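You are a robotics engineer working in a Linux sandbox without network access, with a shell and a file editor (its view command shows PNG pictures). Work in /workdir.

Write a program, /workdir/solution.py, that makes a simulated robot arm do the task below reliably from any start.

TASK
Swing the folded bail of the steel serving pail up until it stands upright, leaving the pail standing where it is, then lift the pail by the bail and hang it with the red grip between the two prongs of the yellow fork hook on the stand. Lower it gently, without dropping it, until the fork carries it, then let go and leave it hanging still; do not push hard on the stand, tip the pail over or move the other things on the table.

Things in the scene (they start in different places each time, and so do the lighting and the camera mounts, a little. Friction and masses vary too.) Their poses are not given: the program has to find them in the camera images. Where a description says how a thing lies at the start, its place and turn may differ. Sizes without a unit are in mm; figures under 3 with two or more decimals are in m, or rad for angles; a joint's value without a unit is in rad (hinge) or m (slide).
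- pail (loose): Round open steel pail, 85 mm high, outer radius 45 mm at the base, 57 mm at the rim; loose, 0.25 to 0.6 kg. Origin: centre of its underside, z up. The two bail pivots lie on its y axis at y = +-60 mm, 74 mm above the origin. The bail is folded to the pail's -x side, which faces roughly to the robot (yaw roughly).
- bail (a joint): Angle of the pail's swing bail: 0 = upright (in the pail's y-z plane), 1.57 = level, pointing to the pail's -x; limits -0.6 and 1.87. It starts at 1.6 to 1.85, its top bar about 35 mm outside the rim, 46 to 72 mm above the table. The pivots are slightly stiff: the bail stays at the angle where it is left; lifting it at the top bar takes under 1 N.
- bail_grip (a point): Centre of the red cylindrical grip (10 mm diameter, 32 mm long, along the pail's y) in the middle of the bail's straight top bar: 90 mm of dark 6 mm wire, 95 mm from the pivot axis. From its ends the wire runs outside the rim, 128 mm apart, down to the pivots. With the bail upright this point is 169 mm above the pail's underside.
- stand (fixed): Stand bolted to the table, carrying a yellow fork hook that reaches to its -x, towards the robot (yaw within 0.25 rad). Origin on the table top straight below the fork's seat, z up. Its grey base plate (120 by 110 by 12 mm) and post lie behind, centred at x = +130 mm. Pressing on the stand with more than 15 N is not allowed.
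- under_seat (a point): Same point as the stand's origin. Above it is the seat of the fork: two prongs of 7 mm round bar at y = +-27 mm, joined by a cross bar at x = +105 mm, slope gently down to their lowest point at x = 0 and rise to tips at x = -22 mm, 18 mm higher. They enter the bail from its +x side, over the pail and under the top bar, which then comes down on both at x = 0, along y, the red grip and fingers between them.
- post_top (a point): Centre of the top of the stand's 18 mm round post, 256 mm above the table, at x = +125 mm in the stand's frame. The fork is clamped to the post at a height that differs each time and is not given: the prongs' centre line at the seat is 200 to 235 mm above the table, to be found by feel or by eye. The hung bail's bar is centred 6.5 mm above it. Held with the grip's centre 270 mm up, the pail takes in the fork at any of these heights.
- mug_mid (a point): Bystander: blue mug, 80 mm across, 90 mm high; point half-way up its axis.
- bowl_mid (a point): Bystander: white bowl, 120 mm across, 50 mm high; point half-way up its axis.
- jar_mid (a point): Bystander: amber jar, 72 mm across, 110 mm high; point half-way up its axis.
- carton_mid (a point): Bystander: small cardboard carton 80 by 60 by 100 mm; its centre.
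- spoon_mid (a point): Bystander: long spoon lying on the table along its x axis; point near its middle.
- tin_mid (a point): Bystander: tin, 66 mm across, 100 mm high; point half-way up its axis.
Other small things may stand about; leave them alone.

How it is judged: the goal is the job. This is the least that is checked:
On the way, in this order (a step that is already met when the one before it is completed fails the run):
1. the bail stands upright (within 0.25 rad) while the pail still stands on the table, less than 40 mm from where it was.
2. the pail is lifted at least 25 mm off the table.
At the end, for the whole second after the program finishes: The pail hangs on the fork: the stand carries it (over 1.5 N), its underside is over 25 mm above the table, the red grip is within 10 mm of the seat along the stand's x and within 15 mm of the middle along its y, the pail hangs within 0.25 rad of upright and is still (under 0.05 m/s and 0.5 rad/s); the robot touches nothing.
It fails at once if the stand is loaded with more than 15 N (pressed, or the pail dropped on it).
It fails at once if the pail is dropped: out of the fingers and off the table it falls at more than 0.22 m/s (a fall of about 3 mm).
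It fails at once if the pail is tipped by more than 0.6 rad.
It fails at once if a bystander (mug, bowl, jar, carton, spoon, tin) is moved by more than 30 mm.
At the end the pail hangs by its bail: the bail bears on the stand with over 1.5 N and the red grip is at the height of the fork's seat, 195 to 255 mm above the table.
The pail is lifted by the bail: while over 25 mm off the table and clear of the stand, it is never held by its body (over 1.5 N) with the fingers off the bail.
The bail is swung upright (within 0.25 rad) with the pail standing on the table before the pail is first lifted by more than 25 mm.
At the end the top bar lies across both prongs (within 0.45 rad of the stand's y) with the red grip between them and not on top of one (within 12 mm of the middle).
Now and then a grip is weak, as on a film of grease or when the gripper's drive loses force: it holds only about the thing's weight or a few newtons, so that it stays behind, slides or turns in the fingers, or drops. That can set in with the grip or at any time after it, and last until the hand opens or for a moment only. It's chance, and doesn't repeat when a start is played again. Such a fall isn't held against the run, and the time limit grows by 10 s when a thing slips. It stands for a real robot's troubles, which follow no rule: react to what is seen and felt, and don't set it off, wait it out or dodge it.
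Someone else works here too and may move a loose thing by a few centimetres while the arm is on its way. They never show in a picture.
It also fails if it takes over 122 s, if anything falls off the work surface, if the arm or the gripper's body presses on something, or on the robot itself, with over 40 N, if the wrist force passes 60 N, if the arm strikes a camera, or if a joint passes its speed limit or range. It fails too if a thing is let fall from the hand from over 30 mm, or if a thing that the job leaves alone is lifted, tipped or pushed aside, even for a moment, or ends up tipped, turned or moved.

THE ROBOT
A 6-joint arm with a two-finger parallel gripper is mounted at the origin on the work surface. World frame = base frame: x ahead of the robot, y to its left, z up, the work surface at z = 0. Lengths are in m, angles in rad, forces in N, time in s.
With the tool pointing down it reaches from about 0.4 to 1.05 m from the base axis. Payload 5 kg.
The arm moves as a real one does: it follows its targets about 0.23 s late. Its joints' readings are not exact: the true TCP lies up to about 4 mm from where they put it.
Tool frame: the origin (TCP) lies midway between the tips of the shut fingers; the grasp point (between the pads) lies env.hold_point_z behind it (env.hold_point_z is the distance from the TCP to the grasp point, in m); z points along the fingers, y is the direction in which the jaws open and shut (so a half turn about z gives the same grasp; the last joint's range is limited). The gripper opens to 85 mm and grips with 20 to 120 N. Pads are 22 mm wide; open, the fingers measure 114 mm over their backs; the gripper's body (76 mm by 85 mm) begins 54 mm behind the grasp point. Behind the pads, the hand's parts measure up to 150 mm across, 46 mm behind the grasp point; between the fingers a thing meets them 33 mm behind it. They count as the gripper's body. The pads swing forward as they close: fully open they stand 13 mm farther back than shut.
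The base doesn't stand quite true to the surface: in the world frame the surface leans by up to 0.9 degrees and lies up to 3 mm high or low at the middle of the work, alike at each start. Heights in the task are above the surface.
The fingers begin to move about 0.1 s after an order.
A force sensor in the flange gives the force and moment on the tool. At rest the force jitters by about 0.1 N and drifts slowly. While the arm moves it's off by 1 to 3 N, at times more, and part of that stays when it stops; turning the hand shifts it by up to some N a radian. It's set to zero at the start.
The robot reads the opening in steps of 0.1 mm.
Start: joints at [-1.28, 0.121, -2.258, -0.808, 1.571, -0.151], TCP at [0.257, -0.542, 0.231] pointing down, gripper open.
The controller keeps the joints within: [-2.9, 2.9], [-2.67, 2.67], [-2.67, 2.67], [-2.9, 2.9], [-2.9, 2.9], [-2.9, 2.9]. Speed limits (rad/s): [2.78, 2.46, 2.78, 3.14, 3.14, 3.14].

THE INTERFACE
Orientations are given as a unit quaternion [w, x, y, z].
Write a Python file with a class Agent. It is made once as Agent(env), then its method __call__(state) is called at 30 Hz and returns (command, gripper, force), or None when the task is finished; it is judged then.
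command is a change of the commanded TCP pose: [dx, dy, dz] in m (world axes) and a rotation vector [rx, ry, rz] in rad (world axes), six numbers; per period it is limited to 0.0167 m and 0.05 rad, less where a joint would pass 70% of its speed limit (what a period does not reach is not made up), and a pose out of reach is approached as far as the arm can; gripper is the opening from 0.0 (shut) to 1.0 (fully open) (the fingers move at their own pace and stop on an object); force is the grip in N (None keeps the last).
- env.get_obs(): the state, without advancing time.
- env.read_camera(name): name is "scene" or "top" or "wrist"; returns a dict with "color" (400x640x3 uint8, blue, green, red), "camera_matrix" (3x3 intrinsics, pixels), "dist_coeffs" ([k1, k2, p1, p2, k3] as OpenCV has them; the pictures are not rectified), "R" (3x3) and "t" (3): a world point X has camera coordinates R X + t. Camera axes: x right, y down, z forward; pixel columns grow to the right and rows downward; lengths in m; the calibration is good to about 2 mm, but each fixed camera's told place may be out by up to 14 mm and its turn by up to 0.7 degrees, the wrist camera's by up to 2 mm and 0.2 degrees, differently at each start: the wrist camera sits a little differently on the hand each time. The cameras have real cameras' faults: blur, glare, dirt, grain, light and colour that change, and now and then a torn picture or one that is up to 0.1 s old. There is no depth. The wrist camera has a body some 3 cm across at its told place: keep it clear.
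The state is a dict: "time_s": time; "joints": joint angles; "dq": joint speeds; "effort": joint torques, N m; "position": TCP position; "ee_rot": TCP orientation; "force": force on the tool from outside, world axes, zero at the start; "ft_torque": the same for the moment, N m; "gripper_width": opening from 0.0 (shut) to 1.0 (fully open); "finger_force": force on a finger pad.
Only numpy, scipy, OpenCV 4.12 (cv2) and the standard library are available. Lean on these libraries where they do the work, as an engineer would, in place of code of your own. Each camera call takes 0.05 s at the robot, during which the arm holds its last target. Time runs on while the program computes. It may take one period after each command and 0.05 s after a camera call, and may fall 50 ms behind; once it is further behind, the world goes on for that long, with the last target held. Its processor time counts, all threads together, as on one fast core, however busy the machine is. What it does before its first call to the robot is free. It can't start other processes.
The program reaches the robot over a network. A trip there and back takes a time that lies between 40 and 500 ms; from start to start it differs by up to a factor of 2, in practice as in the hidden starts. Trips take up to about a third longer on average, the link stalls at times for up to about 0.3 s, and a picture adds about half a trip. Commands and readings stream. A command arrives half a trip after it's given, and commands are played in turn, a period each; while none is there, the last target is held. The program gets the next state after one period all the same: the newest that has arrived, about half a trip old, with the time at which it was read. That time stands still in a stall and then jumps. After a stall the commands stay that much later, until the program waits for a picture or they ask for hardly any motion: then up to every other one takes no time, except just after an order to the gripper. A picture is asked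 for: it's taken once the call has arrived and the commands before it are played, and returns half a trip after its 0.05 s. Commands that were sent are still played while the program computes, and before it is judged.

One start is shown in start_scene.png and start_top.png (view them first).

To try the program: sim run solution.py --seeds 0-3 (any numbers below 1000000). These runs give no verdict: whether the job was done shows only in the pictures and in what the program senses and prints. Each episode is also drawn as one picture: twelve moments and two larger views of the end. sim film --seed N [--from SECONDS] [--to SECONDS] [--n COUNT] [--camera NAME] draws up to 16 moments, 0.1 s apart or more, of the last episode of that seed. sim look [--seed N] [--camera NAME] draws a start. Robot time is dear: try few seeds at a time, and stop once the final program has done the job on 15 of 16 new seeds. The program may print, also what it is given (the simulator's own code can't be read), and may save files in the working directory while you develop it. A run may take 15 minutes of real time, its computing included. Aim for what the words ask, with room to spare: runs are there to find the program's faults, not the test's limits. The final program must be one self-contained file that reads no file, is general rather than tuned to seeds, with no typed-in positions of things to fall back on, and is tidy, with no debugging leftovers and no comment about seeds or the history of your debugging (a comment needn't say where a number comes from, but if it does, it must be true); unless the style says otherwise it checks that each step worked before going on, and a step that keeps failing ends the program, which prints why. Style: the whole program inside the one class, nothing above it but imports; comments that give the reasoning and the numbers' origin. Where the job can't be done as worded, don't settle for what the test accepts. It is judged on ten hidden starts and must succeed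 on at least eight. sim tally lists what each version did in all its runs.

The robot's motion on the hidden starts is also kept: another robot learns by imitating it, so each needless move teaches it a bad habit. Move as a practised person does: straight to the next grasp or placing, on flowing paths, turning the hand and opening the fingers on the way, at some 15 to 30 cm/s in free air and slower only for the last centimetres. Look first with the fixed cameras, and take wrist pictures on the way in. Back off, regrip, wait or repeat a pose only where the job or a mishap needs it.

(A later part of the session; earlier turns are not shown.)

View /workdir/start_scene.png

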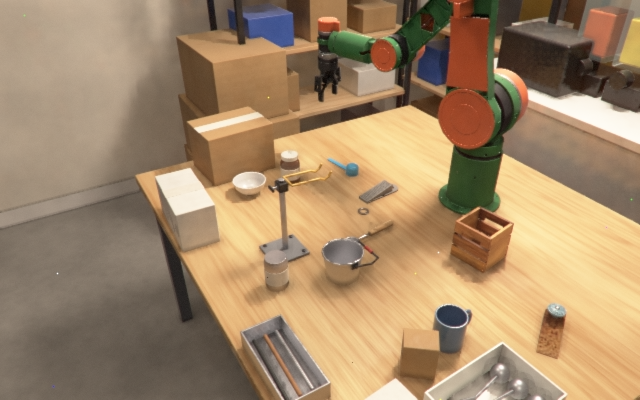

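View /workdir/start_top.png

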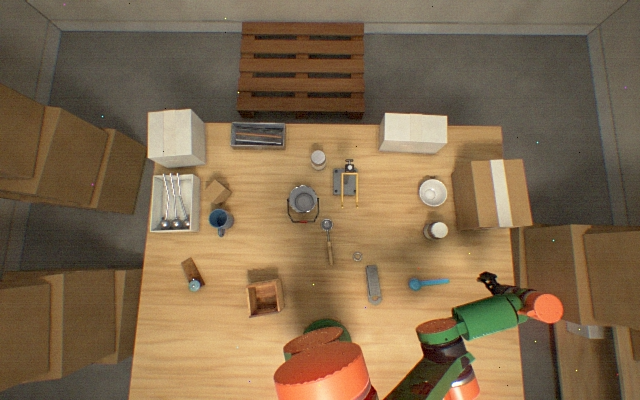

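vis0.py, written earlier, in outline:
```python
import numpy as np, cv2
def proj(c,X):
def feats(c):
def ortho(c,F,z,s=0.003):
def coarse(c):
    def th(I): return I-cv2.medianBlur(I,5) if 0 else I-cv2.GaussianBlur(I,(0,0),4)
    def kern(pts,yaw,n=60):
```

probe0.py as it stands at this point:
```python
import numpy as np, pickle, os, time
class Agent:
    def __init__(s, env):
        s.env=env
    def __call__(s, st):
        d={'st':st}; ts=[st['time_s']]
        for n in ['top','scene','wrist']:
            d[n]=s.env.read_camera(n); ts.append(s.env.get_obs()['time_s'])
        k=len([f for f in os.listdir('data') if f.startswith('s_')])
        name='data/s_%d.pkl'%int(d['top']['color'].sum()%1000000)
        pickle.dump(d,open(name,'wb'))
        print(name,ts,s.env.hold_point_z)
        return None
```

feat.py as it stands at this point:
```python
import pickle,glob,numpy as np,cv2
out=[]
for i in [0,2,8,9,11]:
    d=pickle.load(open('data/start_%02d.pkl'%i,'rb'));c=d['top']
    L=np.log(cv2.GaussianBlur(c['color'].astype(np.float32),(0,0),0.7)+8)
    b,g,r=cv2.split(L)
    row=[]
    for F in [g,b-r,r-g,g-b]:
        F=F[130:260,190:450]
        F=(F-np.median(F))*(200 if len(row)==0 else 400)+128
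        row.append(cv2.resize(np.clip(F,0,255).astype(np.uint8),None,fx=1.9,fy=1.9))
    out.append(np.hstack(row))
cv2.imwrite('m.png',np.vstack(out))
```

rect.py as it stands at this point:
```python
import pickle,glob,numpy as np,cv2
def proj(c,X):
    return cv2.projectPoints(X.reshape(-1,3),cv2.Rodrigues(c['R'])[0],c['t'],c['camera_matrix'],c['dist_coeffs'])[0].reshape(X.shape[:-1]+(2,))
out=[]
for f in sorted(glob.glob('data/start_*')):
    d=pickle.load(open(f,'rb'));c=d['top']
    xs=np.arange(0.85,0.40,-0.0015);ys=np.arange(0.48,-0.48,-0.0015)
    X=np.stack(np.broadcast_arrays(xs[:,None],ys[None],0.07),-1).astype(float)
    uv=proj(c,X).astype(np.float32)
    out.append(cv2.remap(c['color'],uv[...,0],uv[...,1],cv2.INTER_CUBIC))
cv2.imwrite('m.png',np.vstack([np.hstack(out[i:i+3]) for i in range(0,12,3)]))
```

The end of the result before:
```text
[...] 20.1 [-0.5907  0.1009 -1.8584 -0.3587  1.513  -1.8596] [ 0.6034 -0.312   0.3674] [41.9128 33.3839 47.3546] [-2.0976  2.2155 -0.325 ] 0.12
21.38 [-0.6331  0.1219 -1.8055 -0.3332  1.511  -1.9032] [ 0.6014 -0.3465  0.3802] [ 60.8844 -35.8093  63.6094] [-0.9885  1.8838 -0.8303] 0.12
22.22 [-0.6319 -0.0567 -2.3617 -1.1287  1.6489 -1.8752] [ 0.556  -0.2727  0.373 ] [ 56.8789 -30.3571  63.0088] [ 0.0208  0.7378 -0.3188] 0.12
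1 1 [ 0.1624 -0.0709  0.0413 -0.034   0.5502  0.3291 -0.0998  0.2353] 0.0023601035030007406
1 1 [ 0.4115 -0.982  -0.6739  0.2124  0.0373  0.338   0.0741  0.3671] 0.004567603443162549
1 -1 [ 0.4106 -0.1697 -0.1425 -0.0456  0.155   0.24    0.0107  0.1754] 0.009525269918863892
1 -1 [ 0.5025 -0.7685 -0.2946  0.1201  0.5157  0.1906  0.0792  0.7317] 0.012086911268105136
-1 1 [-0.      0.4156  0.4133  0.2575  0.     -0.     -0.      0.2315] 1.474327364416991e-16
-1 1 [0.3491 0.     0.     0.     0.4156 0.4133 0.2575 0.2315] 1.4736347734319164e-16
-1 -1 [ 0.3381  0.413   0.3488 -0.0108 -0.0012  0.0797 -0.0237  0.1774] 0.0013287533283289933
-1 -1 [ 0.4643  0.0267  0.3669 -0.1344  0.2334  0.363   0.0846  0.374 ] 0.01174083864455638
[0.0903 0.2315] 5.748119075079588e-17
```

```bash
cd /workdir; cat > probe0.py <<'E'
import pickle
class Agent:
    def __init__(s, env): s.env=env
    def __call__(s, st):
        d={'top':s.env.read_camera('top')}
        name='data/s_%d.pkl'%int(d['top']['color'].sum()%1000000)
        pickle.dump(d,open(name,'wb')); print(name)
E
sim run probe0.py --seeds 12-47 > o.txt; python3 - <<'E'
import re,os
for s,n in re.findall(r'seed (\d+): ran.*?(data/s_\d+.pkl)',open('o.txt').read(),re.S): os.rename(n,'data/start_%02d.pkl'%int(s))
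import vis0,pickle,glob,numpy as np
np.set_printoptions(suppress=True,linewidth=150)
for f in sorted(glob.glob('data/start_*')):
    p,s=vis0.coarse(pickle.load(open(f,'rb'))['top'])
    g=np.array(p[1:3])-.093*np.array([np.cos(p[3]),np.sin(p[3])])
    print(f[-6:-4],np.round(p,3),np.round(s,3),round(np.hypot(*g),3),round(np.hypot(*s[1:3]),3))
E
```

```text
00 [ 0.274  0.653  0.124 -0.5  ] [ 0.098  0.545 -0.077  0.1  ] 0.596 0.55
01 [ 0.424  0.605 -0.221  0.4  ] [ 0.096  0.518  0.301 -0.05 ] 0.58 0.599
02 [ 0.41  0.65  0.13 -0.4 ] [ 0.091  0.566 -0.263 -0.3  ] 0.588 0.624
03 [ 0.399  0.623 -0.248  0.1  ] [ 0.092  0.554  0.151 -0.15 ] 0.59 0.574
04 [ 0.422  0.608  0.235 -0.4  ] [ 0.093  0.542 -0.074 -0.15 ] 0.589 0.547
05 [ 0.414  0.572 -0.188 -0.3  ] [ 0.097  0.572  0.154 -0.25 ] 0.509 0.592
06 [ 0.422  0.503  0.103 -0.1  ] [ 0.086  0.581 -0.092 -0.05 ] 0.426 0.588
07 [ 0.418  0.593 -0.071 -0.   ] [0.084 0.572 0.118 0.15 ] 0.505 0.584
08 [0.425 0.584 0.145 0.1  ] [ 0.096  0.638 -0.134 -0.05 ] 0.51 0.652
09 [ 0.419  0.701 -0.197  0.1  ] [0.09  0.575 0.235 0.25 ] 0.642 0.621
10 [ 0.408  0.563  0.151 -0.3  ] [ 0.096  0.518 -0.266  0.2  ] 0.507 0.582
11 [ 0.307  0.557  0.283 -0.1  ] [ 0.056  0.461 -0.266 -0.2  ] 0.549 0.532
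12 [ 0.414  0.665 -0.083 -0.   ] [ 0.097  0.521  0.316 -0.2  ] 0.578 0.609
13 [ 0.418  0.647 -0.131 -0.1  ] [ 0.067  0.56   0.235 -0.25 ] 0.568 0.607
14 [ 0.42   0.566 -0.125  0.4  ] [0.097 0.554 0.262 0.15 ] 0.507 0.613
15 [ 0.421  0.59   0.091 -0.4  ] [ 0.094  0.602 -0.083 -0.1  ] 0.52 0.608
16 [ 0.419  0.506 -0.098  0.1  ] [0.09  0.488 0.268 0.25 ] 0.427 0.557
17 [ 0.424  0.503  0.124 -0.2  ] [ 0.095  0.533 -0.143 -0.   ] 0.436 0.552
18 [ 0.425  0.578 -0.239 -0.6  ] [0.092 0.578 0.241 0.05 ] 0.535 0.626
19 [ 0.409  0.605 -0.14  -0.4  ] [0.088 0.503 0.223 0.05 ] 0.53 0.55
20 [ 0.406  0.557 -0.203 -0.1  ] [0.098 0.548 0.058 0.25 ] 0.503 0.551
21 [ 0.4    0.62   0.277 -0.3  ] [ 0.095  0.515 -0.254 -0.25 ] 0.612 0.574
22 [ 0.421  0.65  -0.098  0.4  ] [0.092 0.53  0.082 0.15 ] 0.58 0.536
23 [ 0.423  0.533  0.169 -0.3  ] [ 0.092  0.596 -0.05  -0.15 ] 0.486 0.598
24 [ 0.417  0.656 -0.074  0.2  ] [ 0.094  0.545  0.094 -0.2  ] 0.572 0.553
25 [ 0.42   0.563  0.082 -0.1  ] [ 0.084  0.512 -0.272  0.15 ] 0.479 0.58
26 [0.419 0.539 0.235 0.3  ] [ 0.092  0.512 -0.101 -0.2  ] 0.496 0.522
27 [ 0.406  0.608 -0.095 -0.   ] [ 0.084  0.545  0.058 -0.15 ] 0.524 0.548
28 [ 0.418  0.665  0.232 -0.4  ] [ 0.09   0.467 -0.131  0.25 ] 0.638 0.485
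29 [ 0.411  0.578  0.217 -0.   ] [ 0.093  0.518 -0.104 -0.1  ] 0.531 0.528
30 [0.422 0.605 0.211 0.1  ] [ 0.09   0.536 -0.05  -0.2  ] 0.551 0.538
31 [ 0.42   0.539 -0.086  0.2  ] [ 0.09   0.641  0.043 -0.15 ] 0.46 0.642
32 [ 0.412  0.566 -0.101 -0.2  ] [0.069 0.581 0.178 0.1  ] 0.482 0.608
33 [ 0.418  0.644 -0.146 -0.1  ] [0.096 0.536 0.295 0.05 ] 0.568 0.612
34 [0.414 0.455 0.268 0.4  ] [ 0.094  0.566 -0.161  0.25 ] 0.436 0.588
35 [ 0.41   0.587 -0.125  0.4  ] [0.096 0.617 0.088 0.2  ] 0.527 0.623
36 [ 0.41   0.554  0.169 -0.1  ] [ 0.08   0.608 -0.128  0.15 ] 0.495 0.621
37 [ 0.424  0.665 -0.251 -0.   ] [ 0.089  0.602  0.265 -0.2  ] 0.625 0.658
38 [0.424 0.584 0.103 0.1  ] [ 0.084  0.653 -0.104 -0.1  ] 0.5 0.661
39 [ 0.227  0.632 -0.272 -0.3  ] [0.047 0.758 0.433 0.1  ] 0.596 0.873
40 [ 0.413  0.557 -0.257 -0.5  ] [ 0.092  0.533  0.136 -0.05 ] 0.521 0.55
41 [ 0.338  0.689  0.091 -0.   ] [ 0.067  0.599 -0.2   -0.   ] 0.603 0.632
42 [0.409 0.683 0.127 0.2  ] [ 0.092  0.464 -0.086  0.1  ] 0.602 0.472
43 [0.422 0.641 0.052 0.1  ] [ 0.099  0.521 -0.188 -0.15 ] 0.55 0.554
44 [0.399 0.512 0.283 0.7  ] [ 0.092  0.551 -0.179 -0.05 ] 0.494 0.579
45 [0.422 0.59  0.217 0.3  ] [ 0.097  0.506 -0.059  0.05 ] 0.536 0.509
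46 [0.422 0.554 0.196 0.3  ] [ 0.1    0.566 -0.305  0.1  ] 0.495 0.643
47 [ 0.422  0.524  0.1   -0.4  ] [ 0.092  0.545 -0.146  0.15 ] 0.459 0.564
```

```bash
cd /workdir; python3 -c "
import pickle,cv2,numpy as np
P=pickle.load(open('data/p1_2606.pkl','rb'))[0];Q=pickle.load(open('data/p1_78430.pkl','rb'))[0]
def z(p,x,y): return cv2.resize(p[1]['color'][y:y+180,x:x+320],None,fx=3,fy=3,interpolation=cv2.INTER_CUBIC)
cv2.imwrite('m.png',np.vstack([np.hstack([z(P[3],170,120),z(P[2],200,120)]),np.hstack([z(P[6],320,190),z(P[8],170,50)]),np.hstack([z(P[9],220,150),z(Q[6],240,130)])]))"
```

View /workdir/m.png

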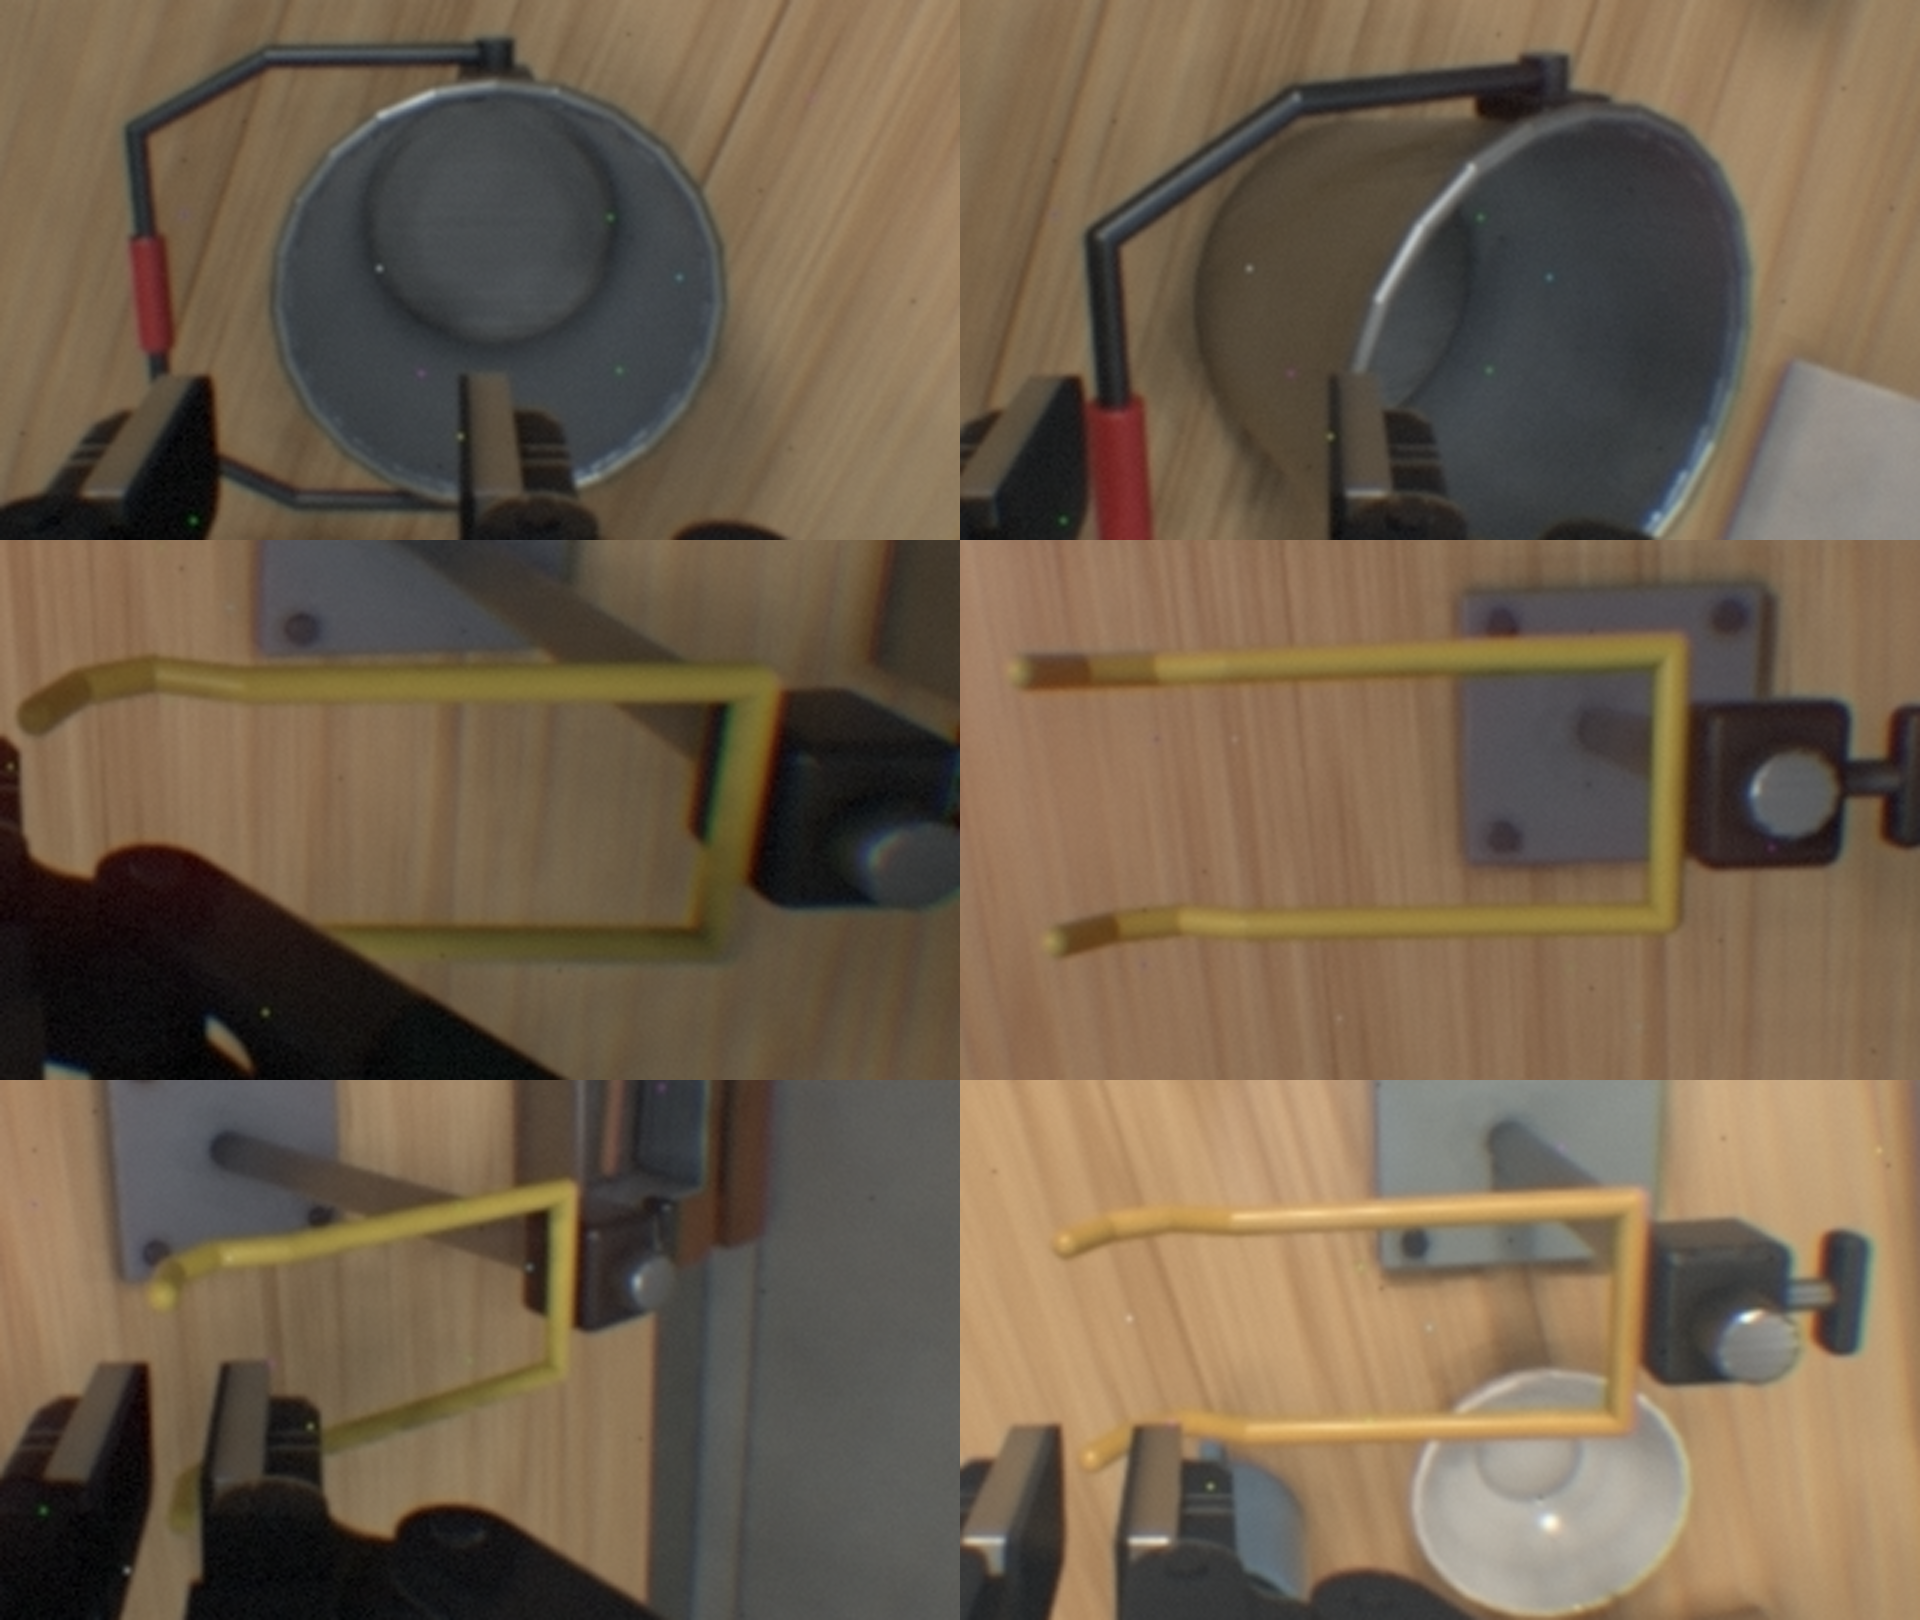

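```bash
cd /workdir; cat > vis1.py <<'E'
import numpy as np, cv2
from scipy.optimize import least_squares
from scipy.spatial.transform import Rotation as Ro
from vis0 import proj
DARK,GREY,RED,YELLOW=range(4)
def view(c,st=None):
    b,g,r=cv2.split(np.log(cv2.GaussianBlur(c['color'].astype(np.float32),(0,0),0.7)+8))
    v=dict(c);v['maps']=np.dstack([-g,b-r,r-g,g-b]);v['eye']=-c['R'].T@c['t'];v['hand']=None
    if st is not None: v['hand']=(st['position'],Ro.from_quat(np.roll(st['ee_rot'],-1)).as_matrix(),st['gripper_width']*.085)
    return v
def seg(pts,step=.005,trim=.003):
    P,T=[],[]
    for a,b in zip(np.array(pts,float),np.array(pts[1:],float)):
        l=np.linalg.norm(b-a);t=(b-a)/l;n=max(2,int(round(l/step)))
        P+=list(a+t*np.linspace(trim,l-trim,n)[:,None]);T+=[t]*n
    return np.array(P),np.array(T)
def segn(pts,ns,trim=.003):
    P,T=[],[]
    for a,b,n in zip(np.array(pts,float),np.array(pts[1:],float),ns):
        l=np.linalg.norm(b-a);t=(b-a)/l
        P+=list(a+t*np.linspace(trim,l-trim,n)[:,None]);T+=[t]*n
    return np.array(P),np.array(T)
def pail(p,sh=(.06,.064,.045,.057,.085)):
    parts=[]
    for s in(1,-1):
        P,T=segn([(0,s*sh[1],.008),(0,s*sh[1],sh[0]),(0,s*sh[2],.095),(0,s*.017,.095)],[9,7,5]);parts.append((P,T,.003,DARK,2))
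    parts.append(segn([(0,-.016,.095),(0,.016,.095)],[6])+(.005,RED,2))
    B=Ro.from_euler('y',-p[4]).as_matrix()
    parts=[(P@B.T+[0,0,.074],T@B.T,*r) for P,T,*r in parts]
    a=np.linspace(0,2*np.pi,40,endpoint=False)
    parts.append((np.c_[sh[3]*np.cos(a),sh[3]*np.sin(a),0*a+sh[4]],np.c_[-np.sin(a),np.cos(a),0*a],.0015,GREY,1))
    return place(parts,p)
def place(parts,p):
    R=Ro.from_euler('z',p[3]).as_matrix()
    return (np.vstack([q[0] for q in parts])@R.T+p[:3],np.vstack([q[1] for q in parts])@R.T)+tuple(np.concatenate([[q[k]]*len(q[0]) for q in parts]) for k in(2,3,4))
def fork(p,sh=(-.012,.006,.02,.005,.008,.027,.105)):
    parts=[segn([(-.022,s*sh[5],.018),(sh[0],s*sh[5],sh[1]),(0,s*sh[5],0),(sh[2],s*sh[5],sh[3]),(sh[6]-.005,s*sh[5],sh[4])],[3,3,4,16],.002)+(.0035,YELLOW,2) for s in(1,-1)]
    parts.append(segn([(sh[6],-.022,sh[4]),(sh[6],.022,sh[4])],[10])+(.0035,YELLOW,2))
    return place(parts,p)
def visible(v,P):
    uv=proj(v,P);ok=((uv>4)&(uv<[635,395])).all(1)
    if v['hand']:
        p,R,w=v['hand'];e=(v['eye']-p)@R;Q=(P-p)@R
        for x in(.014,0,-.012):
            k=(x-e[0])/(Q[:,0]-e[0]-1e-9);H=e+k[:,None]*(Q-e);y=np.abs(H[:,1])-w/2;z=H[:,2]
            ok&=~((k>0)&(k<1)&(((z<.002)&(y>-.001)&(y<.016))|((z<-.036)&(y>-.001))|(z<-.052)))
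    return ok
def measure(v,M,reach):
    P,T,rad,ch,kind=M
    uv=proj(v,P);t=proj(v,P+1e-3*T)-uv;t/=np.linalg.norm(t,axis=1,keepdims=True)+1e-9
    n=np.c_[t[:,1],-t[:,0]]
    hw=rad*v['camera_matrix'][0,0]/(P@v['R'][2]+v['t'][2])
    d=np.arange(-reach,reach+.1,.5);k=np.arange(len(P))
    def edge(sign):
        o=(d+sign*hw[:,None])[...,None,None]+sign*np.array([-1,1.])[:,None]
        X=uv[:,None,None,None]+o[...,None]*n[:,None,None,None]+np.array([-1.5,0,1.5])[:,None]*t[:,None,None,None]
        S=cv2.remap(v['maps'],X.reshape(len(P),-1,2).astype(np.float32),None,cv2.INTER_LINEAR,borderMode=cv2.BORDER_REPLICATE)[k,:,ch].reshape(len(P),-1,2,3).mean(3)
        return S[...,0]-S[...,1]
    a,b=edge(1),edge(-1)
    S=np.where(kind[:,None]==2,np.sqrt(np.maximum(a,0)*np.maximum(b,0)),b)
    j=np.clip(S.argmax(1),1,len(d)-2);l,c,r=S[k,j-1],S[k,j],S[k,j+1]
    off=d[j]+.25*(l-r)/np.minimum(l-2*c+r,-1e-6)
    ok=visible(v,P)&(c>.03)&(c>=l)&(c>=r)
    return uv+off[:,None]*n,n,ok,c
def fit(views,model,p,sig,reaches=(14,7,3,2)):
    p0=p=np.array(p,float)
    for reach in reaches:
        obs=[measure(v,model(p),reach) for v in views]
        def res(q):
            P=model(q)[0]
            return np.concatenate([((proj(v,P)-o[0])*o[1]).sum(1)[o[2]] for v,o in zip(views,obs)]+[(q-p0)/sig])
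        r=least_squares(res,p,loss='cauchy',f_scale=max(.6,reach/5),x_scale=sig,max_nfev=12);p=r.x
    return p,r,obs
def draw(v,M,o):
    I=cv2.resize(v['color'],None,fx=2,fy=2)
    for u,w,k,vi in zip(proj(v,M[0]),o[0],o[2],visible(v,M[0])):
        cv2.circle(I,tuple(np.round(u*2+.5).astype(int)),2,(0,255,0) if k else (0,0,255) if vi else (255,0,0),-1)
    return I
E
cat > cal.py <<'E'
from vis1 import *
import pickle
np.set_printoptions(precision=4,suppress=True,linewidth=160)
out=[]
for f,npail in(('data/p1_2606.pkl',5),('data/p1_78430.pkl',5)):
    pics,_,(pa,st)=pickle.load(open(f,'rb'))
    V=[view(c,s) for t,c,s in pics]
    VP=V[:5] if npail==5 and '2606' in f else V[2:5]
    best=None
    for dx in(-.02,-.01,0,.01,.02):
      for dy in(-.02,-.01,0,.01,.02):
        p,r,o=fit(VP[-1:],pail,[pa[1]+dx,pa[2]+dy,0,pa[3],1.72],np.array([.05,.05,.01,.3,.2]))
        sc=o[0][2].sum()
        if best is None or sc>best[0]: best=(sc,p)
    p=best[1];print('coarse',pa,st)
    for v in VP:
        q,r,o=fit([v],pail,p,np.array([.05,.05,.02,.3,.3]));print(q,o[0][2].sum(),np.std(r.fun),pail(q)[0][42:48].mean(0))
    sh=[.06,.064,.045,.057,.085]
    m=lambda q:pail(q[:5],q[5:])
    q,r,o=fit(VP,m,np.r_[p,sh],np.r_[.05,.05,.02,.3,.3,[.01]*5],(7,3,2,2));print('all',q,np.std(r.fun))
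    out.append(draw(VP[1],m(q),o[1]))
    VS=V[5:];best=None
    for dx in(-.02,0,.02):
      for dy in(-.02,0,.02):
        p,r,o=fit(VS[:1],fork,[st[1]+dx,st[2]+dy,.218,st[3]],np.array([.05,.05,.03,.3]),(30,14,7,3,2))
        sc=o[0][2].sum()
        if best is None or sc>best[0]: best=(sc,p)
    p=best[1]
    m=lambda q:fork(q[:4],q[4:])
    q,r,o=fit(VS,m,np.r_[p,-.012,.006,.02,.005,.008,.027,.105],np.r_[.05,.05,.03,.3,[.01]*7],(7,3,2,2,2));print('all',q,np.std(r.fun))
    out.append(draw(VS[1],m(q),o[1]))
    for v in VS:
        qq,r,o=fit([v],lambda a:fork(a,q[4:]),p,np.array([.05,.05,.03,.3]));print(qq,o[0][2].sum(),np.std(r.fun))
cv2.imwrite('m.png',cv2.resize(np.vstack([np.hstack(out[:2]),np.hstack(out[2:])]),None,fx=.75,fy=.75,interpolation=cv2.INTER_AREA))
E
python3 cal.py
```

View /workdir/m.png

```text
coarse (np.float32(0.4235067), np.float64(0.6050000000000002), np.float64(-0.22099999999999975), np.float64(0.3999999999999997)) (np.float32(0.09575135), np.float64(0.5180000000000001), np.float64(0.3010000000000007), np.float64(-0.050000000000000044))
[ 0.6137 -0.2414 -0.0023  0.3853  1.6102] 84 0.49186483587956775 [ 0.5258 -0.2771  0.0679]
[ 0.6139 -0.2414 -0.0012  0.3862  1.6274] 73 0.5911934900802762 [ 0.5261 -0.2771  0.0674]
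[ 0.6101 -0.2405  0.0011  0.4071  1.5525] 39 0.7518295823232344 [ 0.5229 -0.2782  0.0768]
[ 0.6126 -0.2424 -0.0022  0.3912  1.6209] 72 0.3515741440939601 [ 0.5249 -0.2785  0.067 ]
[ 0.6128 -0.2424 -0.0022  0.3935  1.6371] 86 0.4237873947667018 [ 0.5253 -0.2788  0.0655]
all [ 0.6128 -0.2416 -0.0005  0.3825  1.6132  0.0584  0.0637  0.0447  0.0573  0.0838] 0.5635686040867656
all [ 0.5225  0.2817  0.2223 -0.0403 -0.0131  0.0055  0.0152  0.0065  0.0154  0.0269  0.1059] 0.5250310687317478
[ 0.5231  0.2818  0.2223 -0.0426] 62 0.30550137716682074
[ 0.5229  0.2816  0.2217 -0.0399] 28 0.335027335168804
[ 0.5224  0.2817  0.2225 -0.0329] 30 0.3444450776900725
[ 0.5221  0.2816  0.2222 -0.0417] 62 0.33493132665254943
[ 0.5244  0.2808  0.2216 -0.0349] 46 0.4693617487528444
coarse (np.float32(0.41028926), np.float64(0.6500000000000002), np.float64(0.13000000000000056), np.float64(-0.4)) (np.float32(0.09094105), np.float64(0.5660000000000002), np.float64(-0.2629999999999998), np.float64(-0.3))
[ 0.652   0.1155 -0.0005 -0.4009  1.7694] 54 0.4892268367477242 [0.5663 0.1518 0.0547]
[ 0.6516  0.1158 -0.0029 -0.406   1.776 ] 81 0.34974445968741774 [0.5662 0.1525 0.0517]
[ 0.652   0.1163 -0.0011 -0.3969  1.8045] 82 0.5038244673738155 [0.5668 0.152  0.0509]
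all [ 0.6519  0.1165  0.0019 -0.4038  1.803   0.0579  0.0635  0.0444  0.0566  0.0833] 0.45569677482214943
all [ 0.5467 -0.264   0.2144 -0.223  -0.0131  0.0058  0.0174  0.0066  0.0127  0.0269  0.1054] 0.3749810571208537
[ 0.5474 -0.2641  0.2135 -0.2233] 56 0.3349691036451003
[ 0.5467 -0.2638  0.2146 -0.2232] 53 0.27386714167359194
[ 0.5467 -0.2638  0.2145 -0.2239] 48 0.197409649129675
[ 0.5466 -0.2641  0.2137 -0.2226] 62 0.16672391097358893
[ 0.5479 -0.2636  0.2167 -0.2249] 62 0.2514226882883749
```

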